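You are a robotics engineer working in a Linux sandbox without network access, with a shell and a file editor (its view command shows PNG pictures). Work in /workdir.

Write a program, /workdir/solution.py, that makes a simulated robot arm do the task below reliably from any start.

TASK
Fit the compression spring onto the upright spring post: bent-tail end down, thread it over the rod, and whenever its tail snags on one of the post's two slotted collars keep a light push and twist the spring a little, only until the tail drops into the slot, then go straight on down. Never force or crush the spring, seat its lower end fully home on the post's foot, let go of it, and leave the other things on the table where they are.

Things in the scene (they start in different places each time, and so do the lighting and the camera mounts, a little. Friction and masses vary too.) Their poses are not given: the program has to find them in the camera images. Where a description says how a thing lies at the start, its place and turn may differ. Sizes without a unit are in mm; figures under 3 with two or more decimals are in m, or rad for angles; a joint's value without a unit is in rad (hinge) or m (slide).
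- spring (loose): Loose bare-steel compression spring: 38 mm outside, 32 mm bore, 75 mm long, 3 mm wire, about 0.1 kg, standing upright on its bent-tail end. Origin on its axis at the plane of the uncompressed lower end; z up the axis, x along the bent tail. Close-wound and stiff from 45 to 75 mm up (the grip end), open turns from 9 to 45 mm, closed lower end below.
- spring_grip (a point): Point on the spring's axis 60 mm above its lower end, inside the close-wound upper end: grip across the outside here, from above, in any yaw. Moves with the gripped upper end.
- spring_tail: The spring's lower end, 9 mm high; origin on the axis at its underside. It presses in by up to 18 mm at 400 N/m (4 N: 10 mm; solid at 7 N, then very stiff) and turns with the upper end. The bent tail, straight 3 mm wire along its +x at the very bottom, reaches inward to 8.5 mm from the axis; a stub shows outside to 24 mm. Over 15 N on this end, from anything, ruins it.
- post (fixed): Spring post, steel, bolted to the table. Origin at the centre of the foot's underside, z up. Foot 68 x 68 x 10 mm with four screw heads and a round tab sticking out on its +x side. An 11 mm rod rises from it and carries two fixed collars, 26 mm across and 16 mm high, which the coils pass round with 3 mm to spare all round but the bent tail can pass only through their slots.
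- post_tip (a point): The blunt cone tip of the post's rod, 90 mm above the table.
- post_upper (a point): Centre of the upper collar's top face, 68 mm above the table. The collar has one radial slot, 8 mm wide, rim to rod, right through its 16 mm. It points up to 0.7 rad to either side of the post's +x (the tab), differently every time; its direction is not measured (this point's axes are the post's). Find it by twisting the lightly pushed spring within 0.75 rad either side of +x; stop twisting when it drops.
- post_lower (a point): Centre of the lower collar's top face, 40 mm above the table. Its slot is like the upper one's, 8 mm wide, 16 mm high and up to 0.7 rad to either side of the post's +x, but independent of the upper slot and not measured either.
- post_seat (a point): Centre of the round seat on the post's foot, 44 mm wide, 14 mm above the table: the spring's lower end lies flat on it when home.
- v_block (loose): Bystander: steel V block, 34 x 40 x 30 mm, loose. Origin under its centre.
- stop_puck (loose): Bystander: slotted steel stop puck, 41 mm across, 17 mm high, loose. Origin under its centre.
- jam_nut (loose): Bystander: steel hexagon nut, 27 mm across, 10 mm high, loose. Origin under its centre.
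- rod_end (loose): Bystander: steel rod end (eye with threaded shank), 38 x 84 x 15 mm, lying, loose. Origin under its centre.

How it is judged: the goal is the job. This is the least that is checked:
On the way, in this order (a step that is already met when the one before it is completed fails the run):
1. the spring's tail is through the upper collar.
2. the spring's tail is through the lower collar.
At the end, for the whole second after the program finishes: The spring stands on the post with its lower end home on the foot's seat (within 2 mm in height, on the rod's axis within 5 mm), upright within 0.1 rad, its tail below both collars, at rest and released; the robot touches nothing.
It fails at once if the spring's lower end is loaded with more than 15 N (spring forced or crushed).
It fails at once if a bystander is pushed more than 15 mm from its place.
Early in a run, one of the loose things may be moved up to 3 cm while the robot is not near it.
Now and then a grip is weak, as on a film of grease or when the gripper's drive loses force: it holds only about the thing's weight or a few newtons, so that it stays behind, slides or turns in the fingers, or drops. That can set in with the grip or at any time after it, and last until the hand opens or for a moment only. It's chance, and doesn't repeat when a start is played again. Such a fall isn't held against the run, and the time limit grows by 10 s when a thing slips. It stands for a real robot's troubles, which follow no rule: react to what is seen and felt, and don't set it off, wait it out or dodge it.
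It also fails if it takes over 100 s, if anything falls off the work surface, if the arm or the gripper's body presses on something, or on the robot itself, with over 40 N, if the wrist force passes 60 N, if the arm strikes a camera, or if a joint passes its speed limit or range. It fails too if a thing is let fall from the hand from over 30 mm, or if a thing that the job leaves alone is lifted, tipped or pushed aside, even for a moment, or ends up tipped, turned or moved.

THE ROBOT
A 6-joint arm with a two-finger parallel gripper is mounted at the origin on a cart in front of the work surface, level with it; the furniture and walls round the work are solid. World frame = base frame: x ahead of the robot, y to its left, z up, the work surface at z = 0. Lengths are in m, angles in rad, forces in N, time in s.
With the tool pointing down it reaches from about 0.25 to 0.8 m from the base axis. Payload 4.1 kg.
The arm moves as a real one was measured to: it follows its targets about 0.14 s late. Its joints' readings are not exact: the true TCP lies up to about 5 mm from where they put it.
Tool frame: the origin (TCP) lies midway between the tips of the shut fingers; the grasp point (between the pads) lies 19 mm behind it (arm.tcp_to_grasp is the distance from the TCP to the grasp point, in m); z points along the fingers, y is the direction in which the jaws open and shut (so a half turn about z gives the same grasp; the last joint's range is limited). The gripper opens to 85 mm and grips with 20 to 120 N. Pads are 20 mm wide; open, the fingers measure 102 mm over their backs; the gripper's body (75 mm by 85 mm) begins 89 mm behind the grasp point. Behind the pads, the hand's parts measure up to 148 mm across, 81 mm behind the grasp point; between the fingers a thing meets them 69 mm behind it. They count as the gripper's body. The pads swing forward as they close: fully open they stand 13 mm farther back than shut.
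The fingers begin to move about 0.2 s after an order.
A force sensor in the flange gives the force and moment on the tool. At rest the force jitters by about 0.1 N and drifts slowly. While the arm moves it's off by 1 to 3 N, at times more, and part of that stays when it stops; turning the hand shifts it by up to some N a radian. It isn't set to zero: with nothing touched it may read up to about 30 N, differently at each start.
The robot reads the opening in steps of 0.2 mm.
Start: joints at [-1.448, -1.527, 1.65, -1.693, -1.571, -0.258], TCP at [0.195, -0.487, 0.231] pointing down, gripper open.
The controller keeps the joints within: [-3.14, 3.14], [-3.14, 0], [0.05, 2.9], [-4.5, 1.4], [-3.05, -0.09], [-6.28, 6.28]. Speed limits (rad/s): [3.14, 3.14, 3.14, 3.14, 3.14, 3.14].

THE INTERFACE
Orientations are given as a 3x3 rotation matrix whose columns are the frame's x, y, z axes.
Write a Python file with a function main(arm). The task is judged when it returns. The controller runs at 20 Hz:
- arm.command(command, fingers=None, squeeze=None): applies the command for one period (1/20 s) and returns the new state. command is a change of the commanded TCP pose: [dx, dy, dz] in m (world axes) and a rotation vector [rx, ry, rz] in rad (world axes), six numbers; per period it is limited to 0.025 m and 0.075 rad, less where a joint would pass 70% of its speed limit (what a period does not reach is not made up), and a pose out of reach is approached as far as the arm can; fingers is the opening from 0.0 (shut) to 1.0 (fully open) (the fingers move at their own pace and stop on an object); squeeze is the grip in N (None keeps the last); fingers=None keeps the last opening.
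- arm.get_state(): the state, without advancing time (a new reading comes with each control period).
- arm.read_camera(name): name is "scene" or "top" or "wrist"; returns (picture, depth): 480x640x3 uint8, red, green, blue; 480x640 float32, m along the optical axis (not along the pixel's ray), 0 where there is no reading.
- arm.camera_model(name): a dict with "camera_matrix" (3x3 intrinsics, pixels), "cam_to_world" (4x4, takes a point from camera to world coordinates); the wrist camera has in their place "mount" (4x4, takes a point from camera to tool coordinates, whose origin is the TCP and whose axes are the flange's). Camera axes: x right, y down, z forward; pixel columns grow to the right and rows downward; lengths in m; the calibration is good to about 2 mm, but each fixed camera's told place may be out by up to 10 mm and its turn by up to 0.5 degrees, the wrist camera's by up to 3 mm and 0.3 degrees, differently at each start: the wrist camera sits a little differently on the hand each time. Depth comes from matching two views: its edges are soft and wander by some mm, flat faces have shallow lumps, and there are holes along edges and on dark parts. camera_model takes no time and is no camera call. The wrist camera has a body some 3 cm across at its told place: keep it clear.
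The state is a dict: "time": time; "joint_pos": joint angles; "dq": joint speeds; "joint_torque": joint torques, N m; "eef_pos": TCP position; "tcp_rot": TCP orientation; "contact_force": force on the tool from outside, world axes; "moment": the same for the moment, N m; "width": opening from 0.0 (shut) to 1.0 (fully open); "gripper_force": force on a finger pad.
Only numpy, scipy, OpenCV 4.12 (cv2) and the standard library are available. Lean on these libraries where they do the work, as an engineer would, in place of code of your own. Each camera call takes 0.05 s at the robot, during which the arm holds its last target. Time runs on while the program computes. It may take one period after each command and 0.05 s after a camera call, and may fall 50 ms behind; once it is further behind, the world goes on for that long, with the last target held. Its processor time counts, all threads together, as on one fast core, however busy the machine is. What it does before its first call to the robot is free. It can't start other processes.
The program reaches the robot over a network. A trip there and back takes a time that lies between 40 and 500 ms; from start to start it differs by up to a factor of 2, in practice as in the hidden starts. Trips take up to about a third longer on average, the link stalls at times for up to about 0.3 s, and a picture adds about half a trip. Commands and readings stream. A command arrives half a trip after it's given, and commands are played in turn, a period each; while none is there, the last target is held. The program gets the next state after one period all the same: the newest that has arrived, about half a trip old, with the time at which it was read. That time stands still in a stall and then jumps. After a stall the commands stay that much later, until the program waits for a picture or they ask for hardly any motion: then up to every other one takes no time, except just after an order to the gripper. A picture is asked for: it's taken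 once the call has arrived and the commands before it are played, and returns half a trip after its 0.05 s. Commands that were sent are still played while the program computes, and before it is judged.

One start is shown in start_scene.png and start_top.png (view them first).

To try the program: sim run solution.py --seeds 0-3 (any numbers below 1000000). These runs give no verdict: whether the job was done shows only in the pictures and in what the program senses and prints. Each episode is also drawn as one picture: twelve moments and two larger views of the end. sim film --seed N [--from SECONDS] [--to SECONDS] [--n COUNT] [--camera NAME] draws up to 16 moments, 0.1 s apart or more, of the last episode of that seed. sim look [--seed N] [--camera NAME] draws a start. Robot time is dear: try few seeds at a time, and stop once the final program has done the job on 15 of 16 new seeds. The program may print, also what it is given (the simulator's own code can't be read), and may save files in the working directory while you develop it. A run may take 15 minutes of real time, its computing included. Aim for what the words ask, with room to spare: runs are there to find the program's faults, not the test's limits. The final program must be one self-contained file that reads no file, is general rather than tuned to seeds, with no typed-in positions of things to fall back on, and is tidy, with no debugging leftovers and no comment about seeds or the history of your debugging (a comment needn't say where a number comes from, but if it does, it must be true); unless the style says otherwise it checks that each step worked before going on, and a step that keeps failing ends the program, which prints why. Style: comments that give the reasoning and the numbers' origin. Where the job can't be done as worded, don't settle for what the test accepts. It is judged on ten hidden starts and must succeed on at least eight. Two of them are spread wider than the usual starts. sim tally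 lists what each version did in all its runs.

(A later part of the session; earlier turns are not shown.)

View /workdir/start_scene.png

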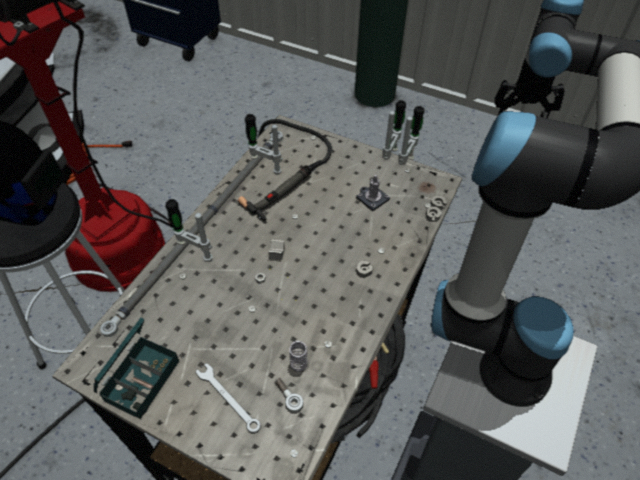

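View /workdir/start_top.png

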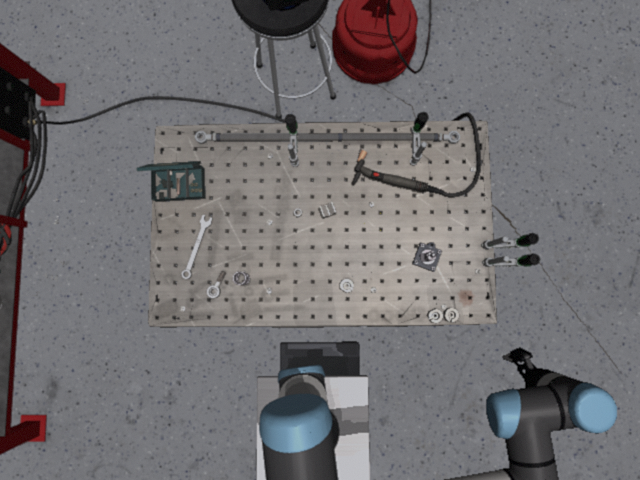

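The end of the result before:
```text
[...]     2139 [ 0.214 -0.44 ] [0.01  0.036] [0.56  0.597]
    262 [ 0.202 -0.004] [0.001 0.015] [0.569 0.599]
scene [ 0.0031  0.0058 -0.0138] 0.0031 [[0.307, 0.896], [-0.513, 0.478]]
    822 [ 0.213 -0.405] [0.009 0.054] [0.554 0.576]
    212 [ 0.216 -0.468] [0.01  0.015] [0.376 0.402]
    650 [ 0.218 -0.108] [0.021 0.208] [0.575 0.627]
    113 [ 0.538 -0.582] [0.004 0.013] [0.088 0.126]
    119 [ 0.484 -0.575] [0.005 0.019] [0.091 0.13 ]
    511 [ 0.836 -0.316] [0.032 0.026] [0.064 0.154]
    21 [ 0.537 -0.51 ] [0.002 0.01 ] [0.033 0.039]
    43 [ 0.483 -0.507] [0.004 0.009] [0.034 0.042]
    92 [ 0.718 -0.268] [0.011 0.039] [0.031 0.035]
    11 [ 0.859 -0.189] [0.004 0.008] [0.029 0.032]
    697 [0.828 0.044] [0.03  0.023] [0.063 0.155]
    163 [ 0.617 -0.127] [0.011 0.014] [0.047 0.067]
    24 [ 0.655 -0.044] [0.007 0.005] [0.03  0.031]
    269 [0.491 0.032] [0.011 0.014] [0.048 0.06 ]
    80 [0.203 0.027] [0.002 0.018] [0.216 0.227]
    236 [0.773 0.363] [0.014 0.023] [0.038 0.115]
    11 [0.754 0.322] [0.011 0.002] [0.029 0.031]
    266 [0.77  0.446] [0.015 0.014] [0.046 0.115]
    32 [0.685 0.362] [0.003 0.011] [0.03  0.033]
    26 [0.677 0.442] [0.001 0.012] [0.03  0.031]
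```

```bash
cd /workdir; cat > dev/base.py <<'E'
import numpy as np, cv2, pickle
from scipy import ndimage as ni
from scipy.spatial.transform import Rotation as Rot
DT=.05
def down(yaw):
    c,s=np.cos(yaw),np.sin(yaw)
    return np.array([[c,s,0],[s,-c,0],[0,0,-1.]])
def cloud(dp,K,T):
    v,u=np.mgrid[:480,:640]
    return np.stack([(u-K[0,2])/K[0,0]*dp,(v-K[1,2])/K[1,1]*dp,dp],-1)@T[:3,:3].T+T[:3,3]
def blobs(dp,m):
    P=cloud(dp,m['camera_matrix'],m['cam_to_world'])
    ok=(dp>0)&(P[...,0]>.28)&(P[...,0]<.9)&(abs(P[...,1])<.6)
    Q=P[ok&(abs(P[...,2])<.03)][::5];w=np.ones(len(Q),bool)
    for i in range(4):
        c=np.linalg.lstsq(np.c_[Q[w,:2],np.ones(w.sum())],Q[w,2],rcond=None)[0]
        r=Q[:,2]-Q[:,:2]@c[:2]-c[2];w=abs(r)<2*r[w].std()
    H=P[...,2]-P[...,:2]@c[:2]-c[2]
    mk=ok&(H>.03)
    L,k=ni.label(ni.binary_dilation(mk,iterations=2));o=[]
    for i in range(1,k+1):
        s=(L==i)&mk
        if s.sum()>40 and P[s][:,:2].std(0).max()<.02 and .045<np.percentile(H[s],95)<.095 and abs(P[s][:,1].mean())<.45: o.append((P[s][:,:2].mean(0),np.percentile(H[s],95),s.sum()))
    return o
class R:
    def __init__(s,arm):
        s.arm=arm;s.s=arm.get_state();s.p=s.s['eef_pos'].copy();s.R=s.s['tcp_rot'].copy();s.yaw=np.arctan2(s.R[1,0],s.R[0,0]);s.log=[]
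    def step(s,p,R,**k):
        s.s=s.arm.command(np.r_[p-s.p,Rot.from_matrix(R@s.R.T).as_rotvec()],**k);s.p=np.array(p);s.R=R
        s.log.append((s.p.copy(),s.R,s.s));return s.s
    def hold(s,n,**k):
        for i in range(n): s.step(s.p,s.R,**k)
    def move(s,p,yaw=None,v=.3,w=1.2):
        p=np.array(p,float);p0=s.p.copy();y0=s.yaw;yaw=y0 if yaw is None else yaw
        T=max(1.5*np.linalg.norm(p-p0)/v,1.5*abs(yaw-y0)/w,np.sqrt(6*np.linalg.norm(p-p0)/1.2),.1);n=int(np.ceil(T/DT))
        for i in range(1,n+1):
            a=i/n;a=a*a*(3-2*a);s.step(p0+a*(p-p0),down(y0+a*(yaw-y0)))
        s.yaw=yaw
    def snap(s):
        s.hold(8);im,dp=s.arm.read_camera('wrist');s.hold(1)
        return dict(im=im,dp=dp,s=s.s,p=s.p.copy(),R=s.R,m=s.arm.camera_model('wrist'))
E
cat dev/base.py > dev/cap1.py; cat >> dev/cap1.py <<'E'
def main(arm):
    r=R(arm);D={}
    for n in('top','scene'): D[n]=(arm.read_camera(n),arm.camera_model(n))
    b=blobs(D['scene'][0][1],D['scene'][1]);print(b)
    b.sort(key=lambda x:x[0][1]);D['v']=[]
    r.move([.35,-.35,.26],0-.6)
    for c,h,n in b:
        for yaw,off,z in((0,.078,.2),(0,.078,.11),(0,0,.11),(-1.57,0,.11),(-3.14,0,.11),(-3.14,.078,.11)):
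            r.move(np.r_[c-off*np.array([np.cos(yaw),np.sin(yaw)]),z],yaw);D['v'].append(r.snap());print(r.s['time'],r.s['eef_pos']-r.p,r.s['contact_force'])
        r.move(r.p+[0,0,.08])
    D['log']=r.log
    pickle.dump(D,open('/workdir/dev/c1_%d.pkl'%(b[0][0][0]*1000),'wb'))
E
sim run dev/cap1.py --seeds 0-1; ls dev
```

```text
seed 0: ran (29.31 s, 0.06 s of it while the program computed)
  peaks (forces smoothed over 0.04 s; joint_speed as a share of its limit): {'wrist_N': 1.05, 'joint_speed': 0.37}
  printed:
    [(array([ 0.54756907, -0.26757555]), np.float64(0.07033315006339479), np.int64(116)), (array([0.62993706, 0.15456683]), np.float64(0.05678851047773195), np.int64(238))]
    3.075 [-1.41200507e-06  6.56662303e-06 -1.31603085e-06] [ -1.21152684   5.5238108  -13.81725556]
    4.45 [-9.59170257e-07  9.79305563e-07  8.44286392e-06] [ -0.92741147   6.31911214 -13.62316905]
    5.775 [-1.43243633e-06 -8.93754743e-07  7.03688002e-06] [ -1.3252885    5.52759507 -13.30881332]
    8.45 [3.55521283e-07 2.07198507e-06 4.25571294e-06] [  5.99943018   7.77865543 -12.99709215]
    11.125 [-1.96128843e-06 -5.21629516e-06  1.47454073e-06] [  7.4418171    0.2471995  -13.27558134]
    12.45 [ 1.24105601e-06  3.66335476e-06 -1.21869550e-06] [  7.12185923   0.44311109 -13.60032612]
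    17.7167 [-8.45372501e-07 -6.07815286e-07  3.21864485e-07] [ -1.58282346   5.08065062 -14.34532371]
    19.0917 [-1.82193113e-07 -5.83213318e-07  5.55933071e-06] [ -1.16631651   5.40644082 -13.77806768]
    20.4167 [3.08603408e-06 3.42474601e-06 9.61062938e-06] [ -1.39974975   6.19693712 -13.39945456]
    23.0917 [ 2.22873115e-06 -4.22277543e-06  5.20950364e-06] [  6.18726997   7.45074774 -13.95393482]
    25.7667 [ 3.73213667e-06 -4.69596887e-07  9.62405105e-06] [  7.68182922   0.18366259 -13.17506893]
    27.2417 [-3.39596305e-06 -1.16484134e-05 -1.30761817e-05] [  7.4551306    0.07736636 -13.64446295]
seed 1: ran (28.92 s)
  peaks (forces smoothed over 0.04 s; joint_speed as a share of its limit): {'wrist_N': 1.05, 'joint_speed': 0.37}
  printed:
    [(array([ 0.61872346, -0.12644077]), np.float64(0.061954623964384004), np.int64(115)), (array([0.49089865, 0.03246882]), np.float64(0.06290640351542218), np.int64(294))]
    3.4583 [ 1.95673780e-06 -4.11088934e-06 -2.36095023e-06] [ 2.30641535 -4.12481692 -3.24848633]
    4.775 [-1.10018821e-06 -2.54488449e-06  1.15822945e-05] [ 2.21740608 -4.13163728 -3.40609579]
    6.05 [-6.87598451e-06 -3.00242372e-06 -2.79315663e-06] [ 1.89727428 -3.91396113 -3.20760061]
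    8.675 [-9.02854449e-07 -9.68344844e-06  4.16149531e-06] [-0.51095276 -8.26778139 -3.164321  ]
    11.3 [ 3.05732253e-06 -3.33727080e-06  1.14260600e-06] [-3.89024965 -5.5042512  -3.82925951]
    12.575 [-8.71288374e-07 -4.09651595e-07  5.30008980e-08] [-4.6896558  -5.72009554 -2.58845573]
    17.7917 [-3.78466354e-06 -1.26208829e-06  1.38817190e-06] [ 3.05832018 -4.0247405  -3.74968728]
    19.1 [ 1.30984027e-06 -2.56831330e-06  8.26571091e-06] [ 2.87959301 -4.39190762 -3.38111807]
    20.375 [-7.73371684e-06  3.24260295e-06 -5.10038865e-06] [ 1.91435628 -4.30195589 -3.74338026]
    22.9917 [ 2.44503620e-07 -4.26411332e-06  4.58817004e-06] [-0.10962176 -7.68731327 -3.06743553]
    25.6167 [ 5.84926895e-06 -5.45767206e-06  1.00325260e-05] [-4.221538   -5.08936301 -3.13614223]
    26.8917 [-4.70481033e-06  3.89033831e-06  2.10949856e-06] [-4.44662933 -6.24002321 -3.26247163]
seed 0 drawn, picture: /workdir/pics/film_5_0.png
seed 1 drawn, picture: /workdir/pics/film_5_1.png
2 run
base.py
c0_175.pkl
c0_175.png
c0_4396.pkl
c0_4396.png
c0_910.pkl
c0_910.png
c1_547.pkl
c1_618.pkl
cap0.py
cap1.py
v0.py
v1.py
```

```bash
cd /workdir; cat > dev/v2.py <<'E'
import sys;sys.path.insert(0,'dev')
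from base import *
for f in ('547','618'):
    D=pickle.load(open(f'dev/c1_{f}.pkl','rb'))
    b=blobs(D['scene'][0][1],D['scene'][1]);b.sort(key=lambda x:x[0][1])
    rows=[]
    for j in range(2):
        a=[];h=[]
        for v in D['v'][6*j:6*j+6]:
            T=np.eye(4);T[:3,:3]=v['s']['tcp_rot'];T[:3,3]=v['s']['eef_pos'];T=T@v['m']['mount'];K=v['m']['camera_matrix']
            q=K@(np.linalg.inv(T)@np.r_[b[j][0],.04,1])[:3];u0,v0=(q[:2]/q[2]).astype(int)
            P=cloud(v['dp'],K,T)
            H=cv2.applyColorMap(np.clip((P[...,2]+.02)/.12*255,0,255).astype(np.uint8),cv2.COLORMAP_TURBO);H[v['dp']==0]=0
            sl=(slice(v0-75,v0+75),slice(u0-75,u0+75))
            a.append(cv2.resize(v['im'][sl][...,::-1],(330,330),interpolation=cv2.INTER_CUBIC));h.append(cv2.resize(H[sl],(330,330),interpolation=cv2.INTER_NEAREST))
        rows+=[np.hstack(a),np.hstack(h)]
    cv2.imwrite(f'dev/c1_{f}.png',np.vstack(rows))
    cv2.imwrite(f'dev/c1_{f}_full.png',np.vstack([np.hstack([D['v'][i]['im'][...,::-1] for i in ii]) for ii in((1,2),(7,8))]))
E
python3 dev/v2.py
```

View /workdir/dev/c1_547.png

View /workdir/dev/c1_618.png

View /workdir/dev/c1_618_full.png

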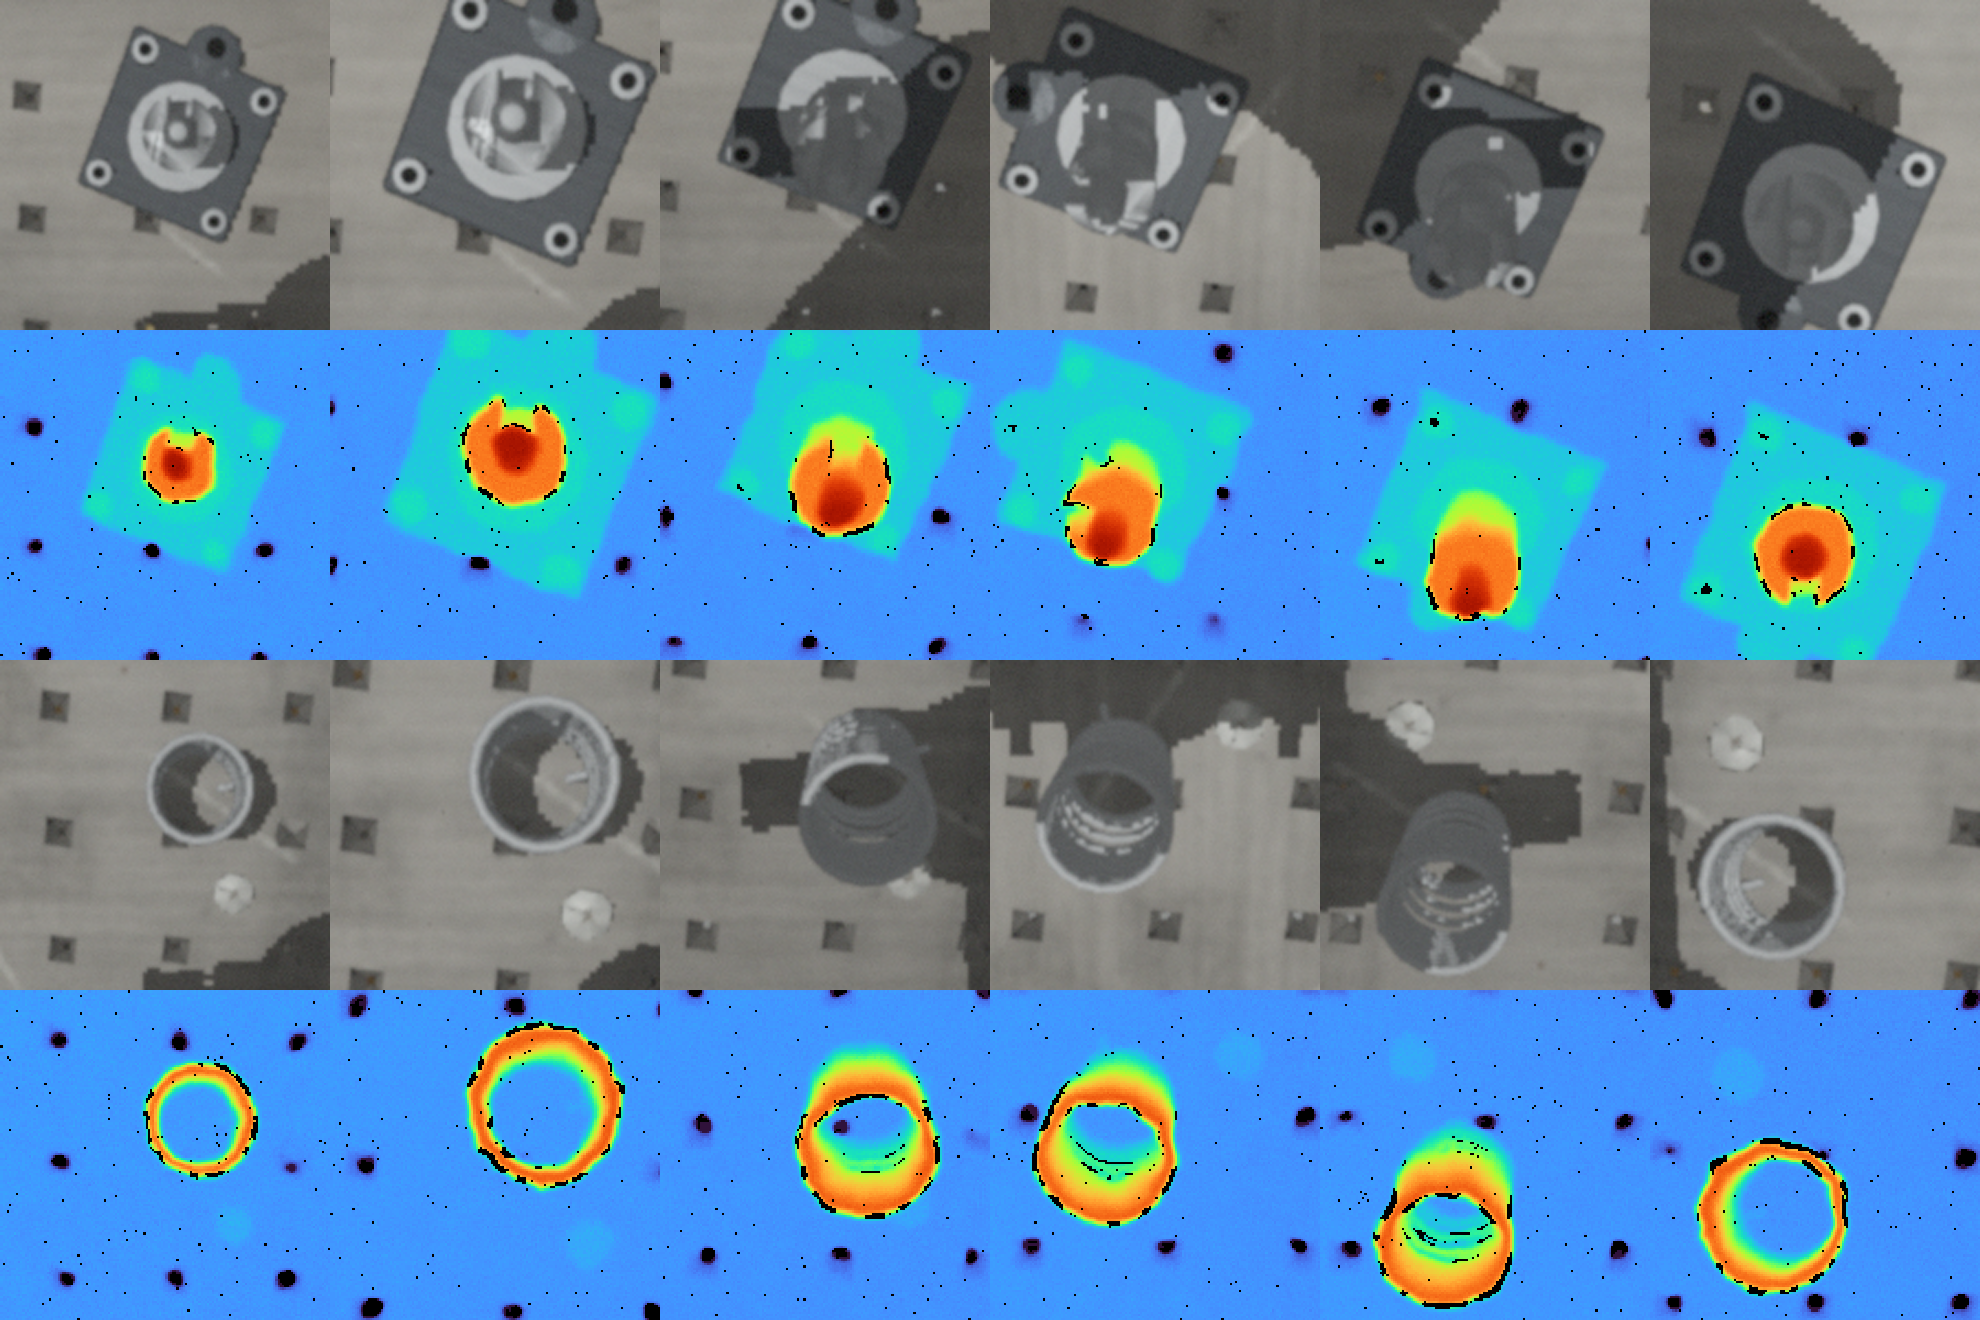

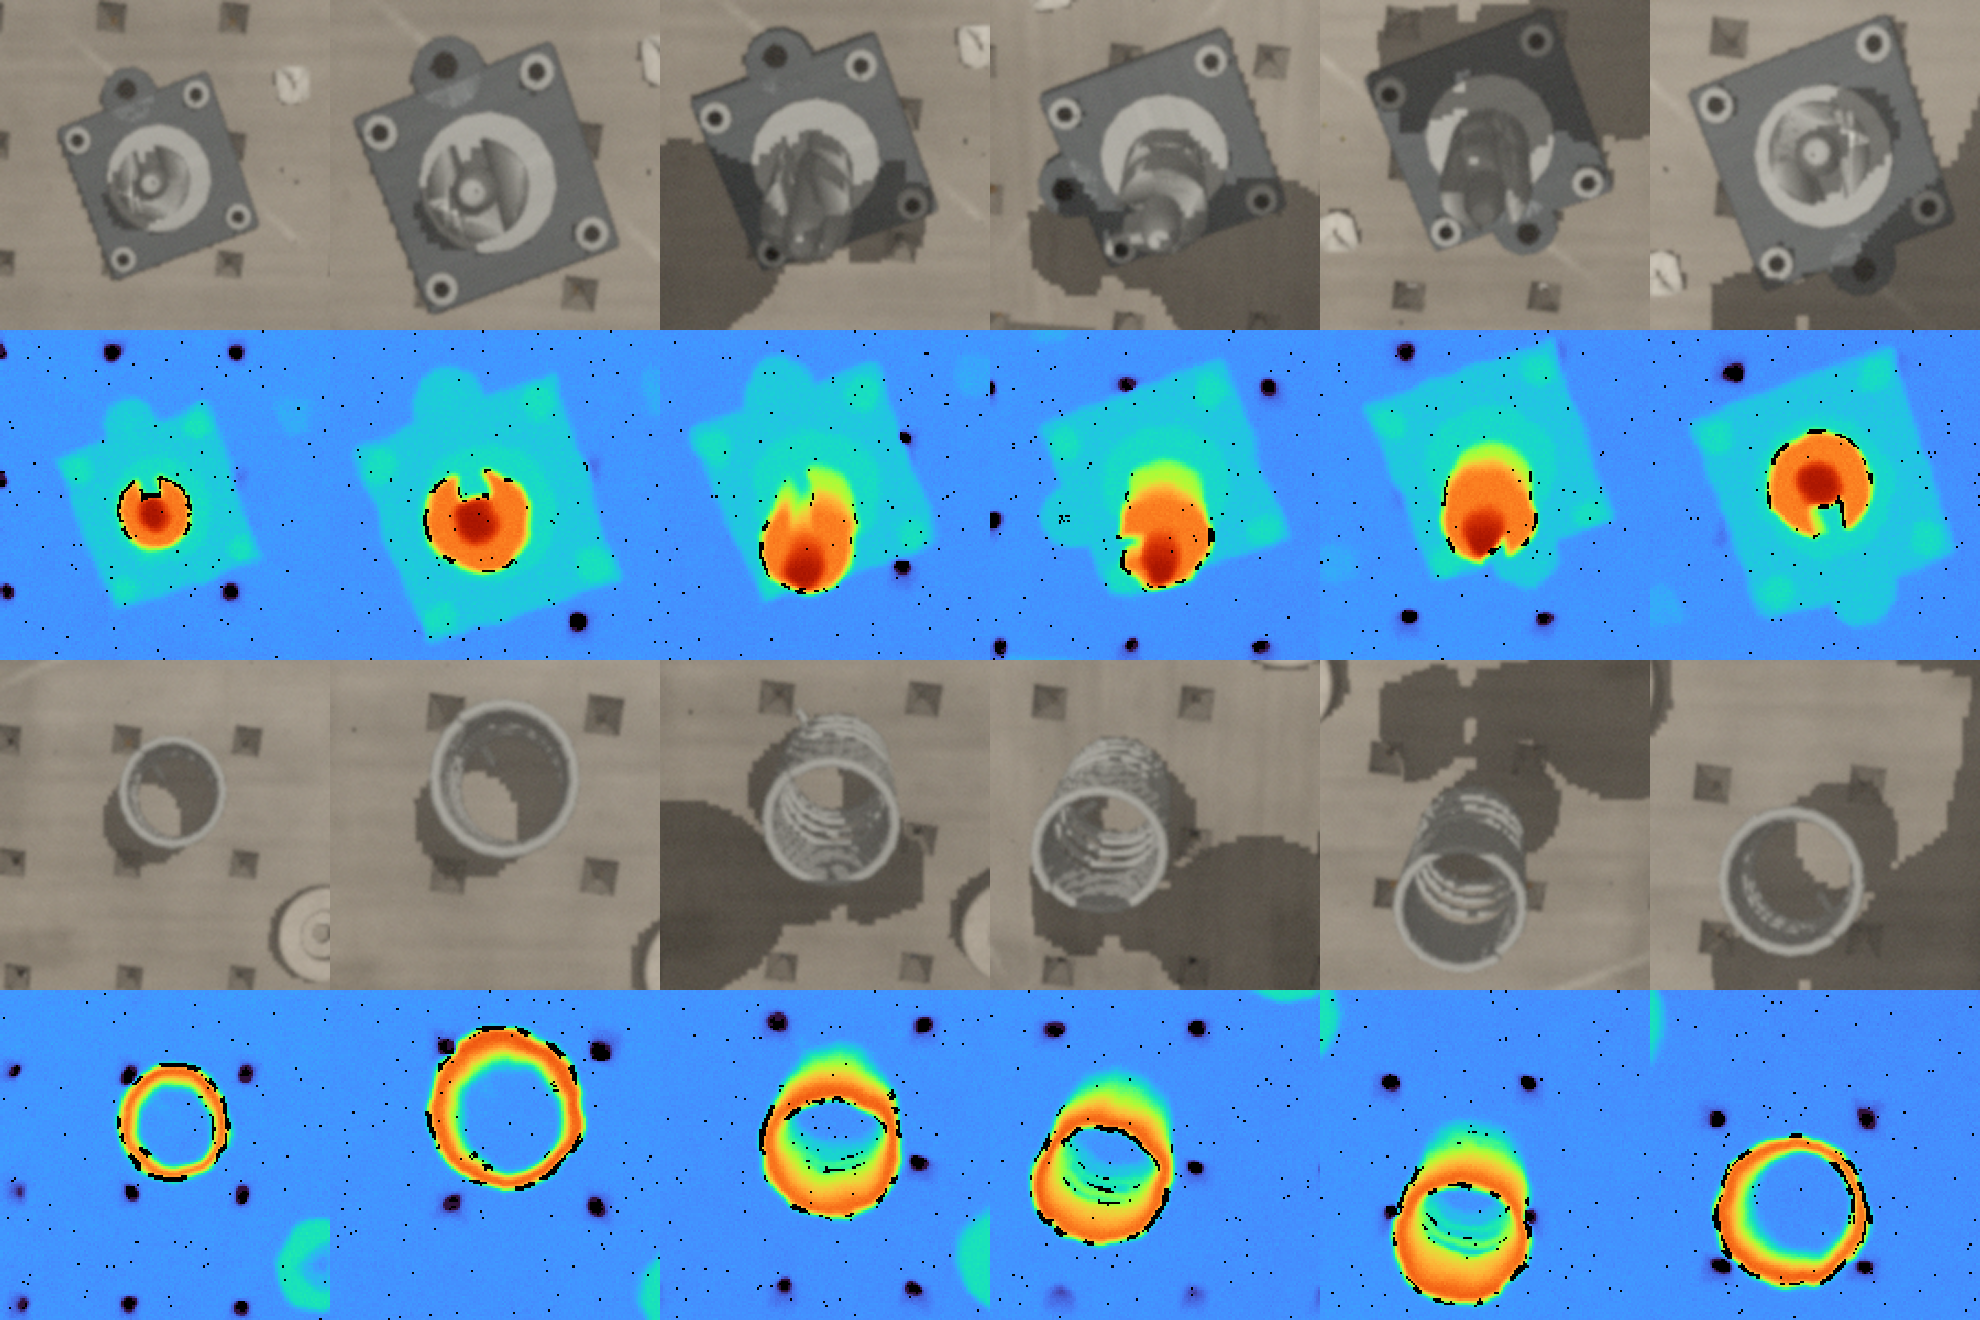

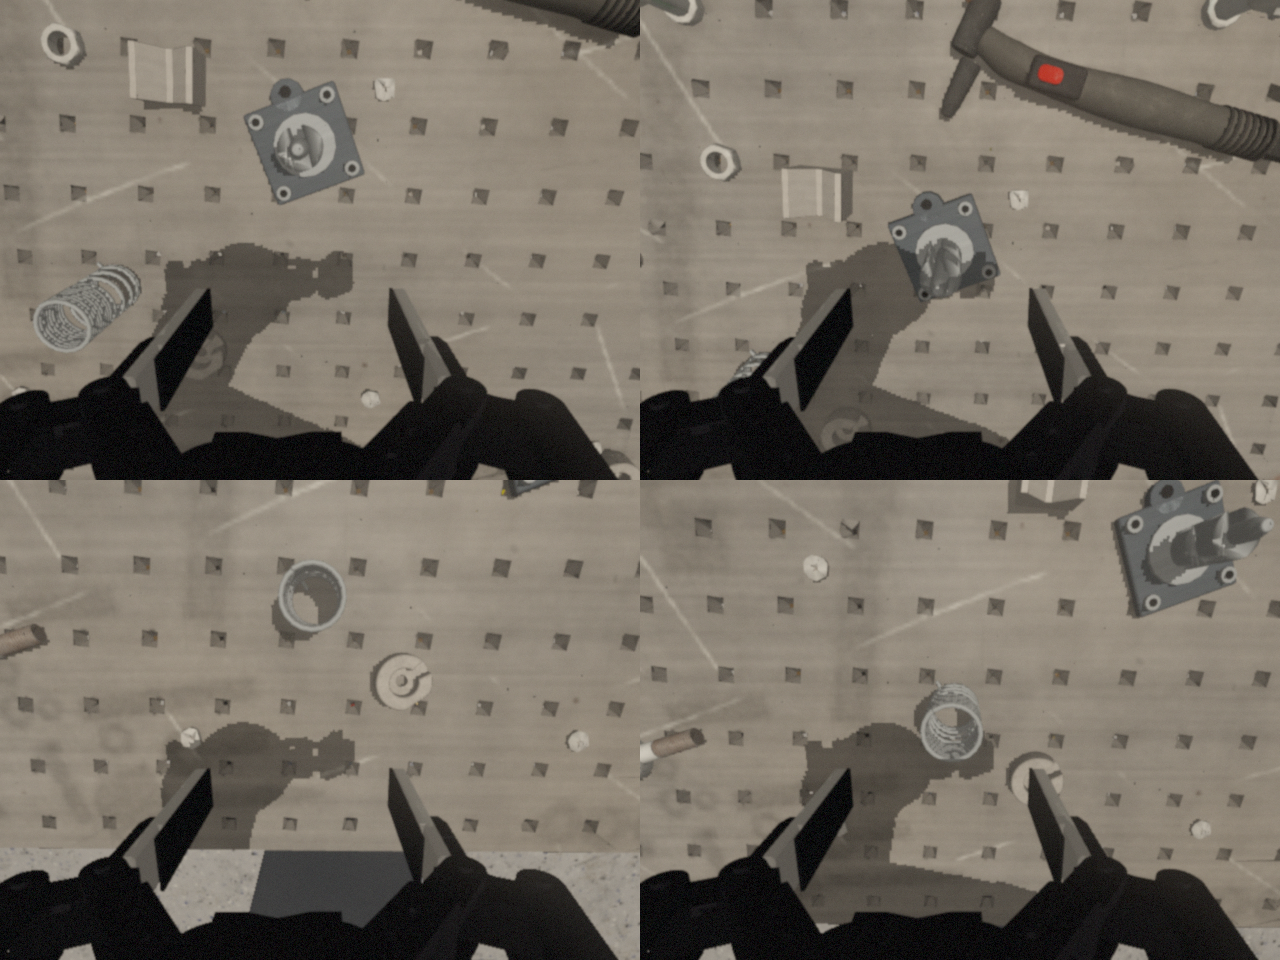

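```bash
cd /workdir; cat > dev/v3.py <<'E'
import sys;sys.path.insert(0,'dev')
from base import *
from scipy.optimize import least_squares
rows=[]
for f in ('547','618'):
    D=pickle.load(open(f'dev/c1_{f}.pkl','rb'))
    b=blobs(D['scene'][0][1],D['scene'][1]);b.sort(key=lambda x:x[0][1])
    for j in range(2):
        a=[];h=[];g=[]
        for v in D['v'][6*j:6*j+6]:
            T=np.eye(4);T[:3,:3]=v['s']['tcp_rot'];T[:3,3]=v['s']['eef_pos'];T=T@v['m']['mount'];K=v['m']['camera_matrix']
            P=cloud(v['dp'],K,T);ok=v['dp']>0
            d=np.linalg.norm(P[...,:2]-b[j][0],axis=-1)
            Q=P[ok&(d<.15)&(abs(P[...,2])<.012)];w=np.ones(len(Q),bool)
            for i in range(5):
                c=np.linalg.lstsq(np.c_[Q[w,:2]-b[j][0],np.ones(w.sum())],Q[w,2],rcond=None)[0]
                r=Q[:,2]-(Q[:,:2]-b[j][0])@c[:2]-c[2];w=abs(r)<2.5*r[w].std()
            H=P[...,2]-(P[...,:2]-b[j][0])@c[:2]-c[2]
            if j==0:
                s=ok&(d<.04)&(H>.064)&(H<.072);cc=P[ok&(d<.04)&(H>.08)&(H<.095)][:,:2].mean(0)
                s2=ok&(d<.04)&(H>.05)&(H<.095)
                print(f,'post',(c*1000).round(1),(r[w].std()*1000).round(2),(cc*1000).round(1),(np.median(H[s])*1000).round(1))
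            else:
                s=ok&(d<.04)&(H>.05)&(H<.08);X=P[s][:,:2]
                o=least_squares(lambda p:np.linalg.norm(X-p[:2],axis=1)-p[2],np.r_[X.mean(0),.0175],loss='soft_l1',f_scale=.002).x;cc=o[:2]
                print(f,'spr',(c*1000).round(1),(r[w].std()*1000).round(2),(o*1000).round(1),(np.percentile(H[s],95)*1000).round(1))
                gx,gy=np.meshgrid(np.linspace(.03,-.03,330),np.linspace(.03,-.03,330),indexing='ij')
                W=np.stack([gx+cc[0],gy+cc[1],gx*0+c[2]+.002],-1);C=(W-T[:3,3])@T[:3,:3]@K.T;mx,my=(C[...,0]/C[...,2]).astype('f4'),(C[...,1]/C[...,2]).astype('f4')
                im=cv2.remap(v['im'],mx,my,cv2.INTER_CUBIC).astype(float)
                a.append(np.clip((im[...,::-1]-40)*2,0,255).astype('u1'))
                ch=(im[...,2]-im[...,0])/(im.sum(-1)/3)
                g.append(cv2.applyColorMap(np.clip((ch+.25)/.35*255,0,255).astype('u1'),cv2.COLORMAP_TURBO))
                Hh=cv2.remap(np.where(ok,H,-1).astype('f4'),mx,my,cv2.INTER_NEAREST)
                h.append(cv2.applyColorMap(np.clip((Hh+.002)/.008*255,0,255).astype('u1'),cv2.COLORMAP_TURBO))
        if a: rows+=[np.hstack(a),np.hstack(g),np.hstack(h)]
cv2.imwrite('dev/o.png',cv2.resize(np.vstack(rows),None,fx=.8,fy=.8,interpolation=cv2.INTER_AREA))
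E
python3 dev/v3.py
```

View /workdir/dev/o.png

```text
547 post [ 4.1 -1.   3.5] 0.8 [ 557.8 -271.9] 68.0
547 post [ 4.1 -1.3  3.3] 0.71 [ 558.4 -273.4] 68.1
547 post [ 4.7 -0.9  3.1] 0.7 [ 560.6 -272.4] 67.8
547 post [10.1 -5.5  3. ] 0.7 [ 559.2 -271.2] 67.8
547 post [  5.6 -11.    3. ] 0.7 [ 559.7 -270.5] 68.1
547 post [  6.3 -10.5   2.7] 0.71 [ 561.1 -269.2] 68.1
547 spr [7.2 4.1 3.7] 0.8 [642.4 142.1  17.1] 69.3
547 spr [7.4 4.1 3.6] 0.71 [642.1 141.6  16.8] 71.9
547 spr [7.5 4.  3.1] 0.69 [643.1 142.3  17.1] 71.6
547 spr [12.9 -0.6  3.1] 0.7 [643.  143.6  17.4] 71.8
547 spr [ 8.3 -6.   3.1] 0.69 [644.5 143.5  17.2] 71.5
547 spr [ 8.4 -6.   2.6] 0.71 [645.  144.5  17. ] 72.0
618 post [ 5.8 -2.7  3.2] 0.8 [ 613.  -123.2] 67.9
618 post [ 5.6 -2.6  3. ] 0.71 [ 613.3 -123. ] 68.1
618 post [ 6.  -2.3  2.7] 0.69 [ 614.6 -122. ] 67.9
618 post [ 8.9 -3.5  2.7] 0.7 [ 616.3 -123.9] 68.0
618 post [ 7.6 -6.3  2.7] 0.7 [ 613.2 -126.1] 68.1
618 post [ 8.  -6.   2.2] 0.72 [ 615.4 -124.5] 68.0
618 spr [ 6.2 -1.1  3.2] 0.8 [502.2  29.1  17. ] 69.7
618 spr [ 6.1 -1.   3. ] 0.71 [501.8  29.1  16.9] 72.3
618 spr [ 6.4 -0.8  2.5] 0.69 [503.3  30.1  17.2] 71.7
618 spr [ 9.1 -2.1  2.5] 0.69 [505.3  28.5  17.1] 71.3
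618 spr [ 7.8 -4.8  2.5] 0.7 [503.6  26.4  17.2] 71.2
618 spr [ 8.2 -4.5  2. ] 0.71 [504.3  27.2  17.1] 71.9
```

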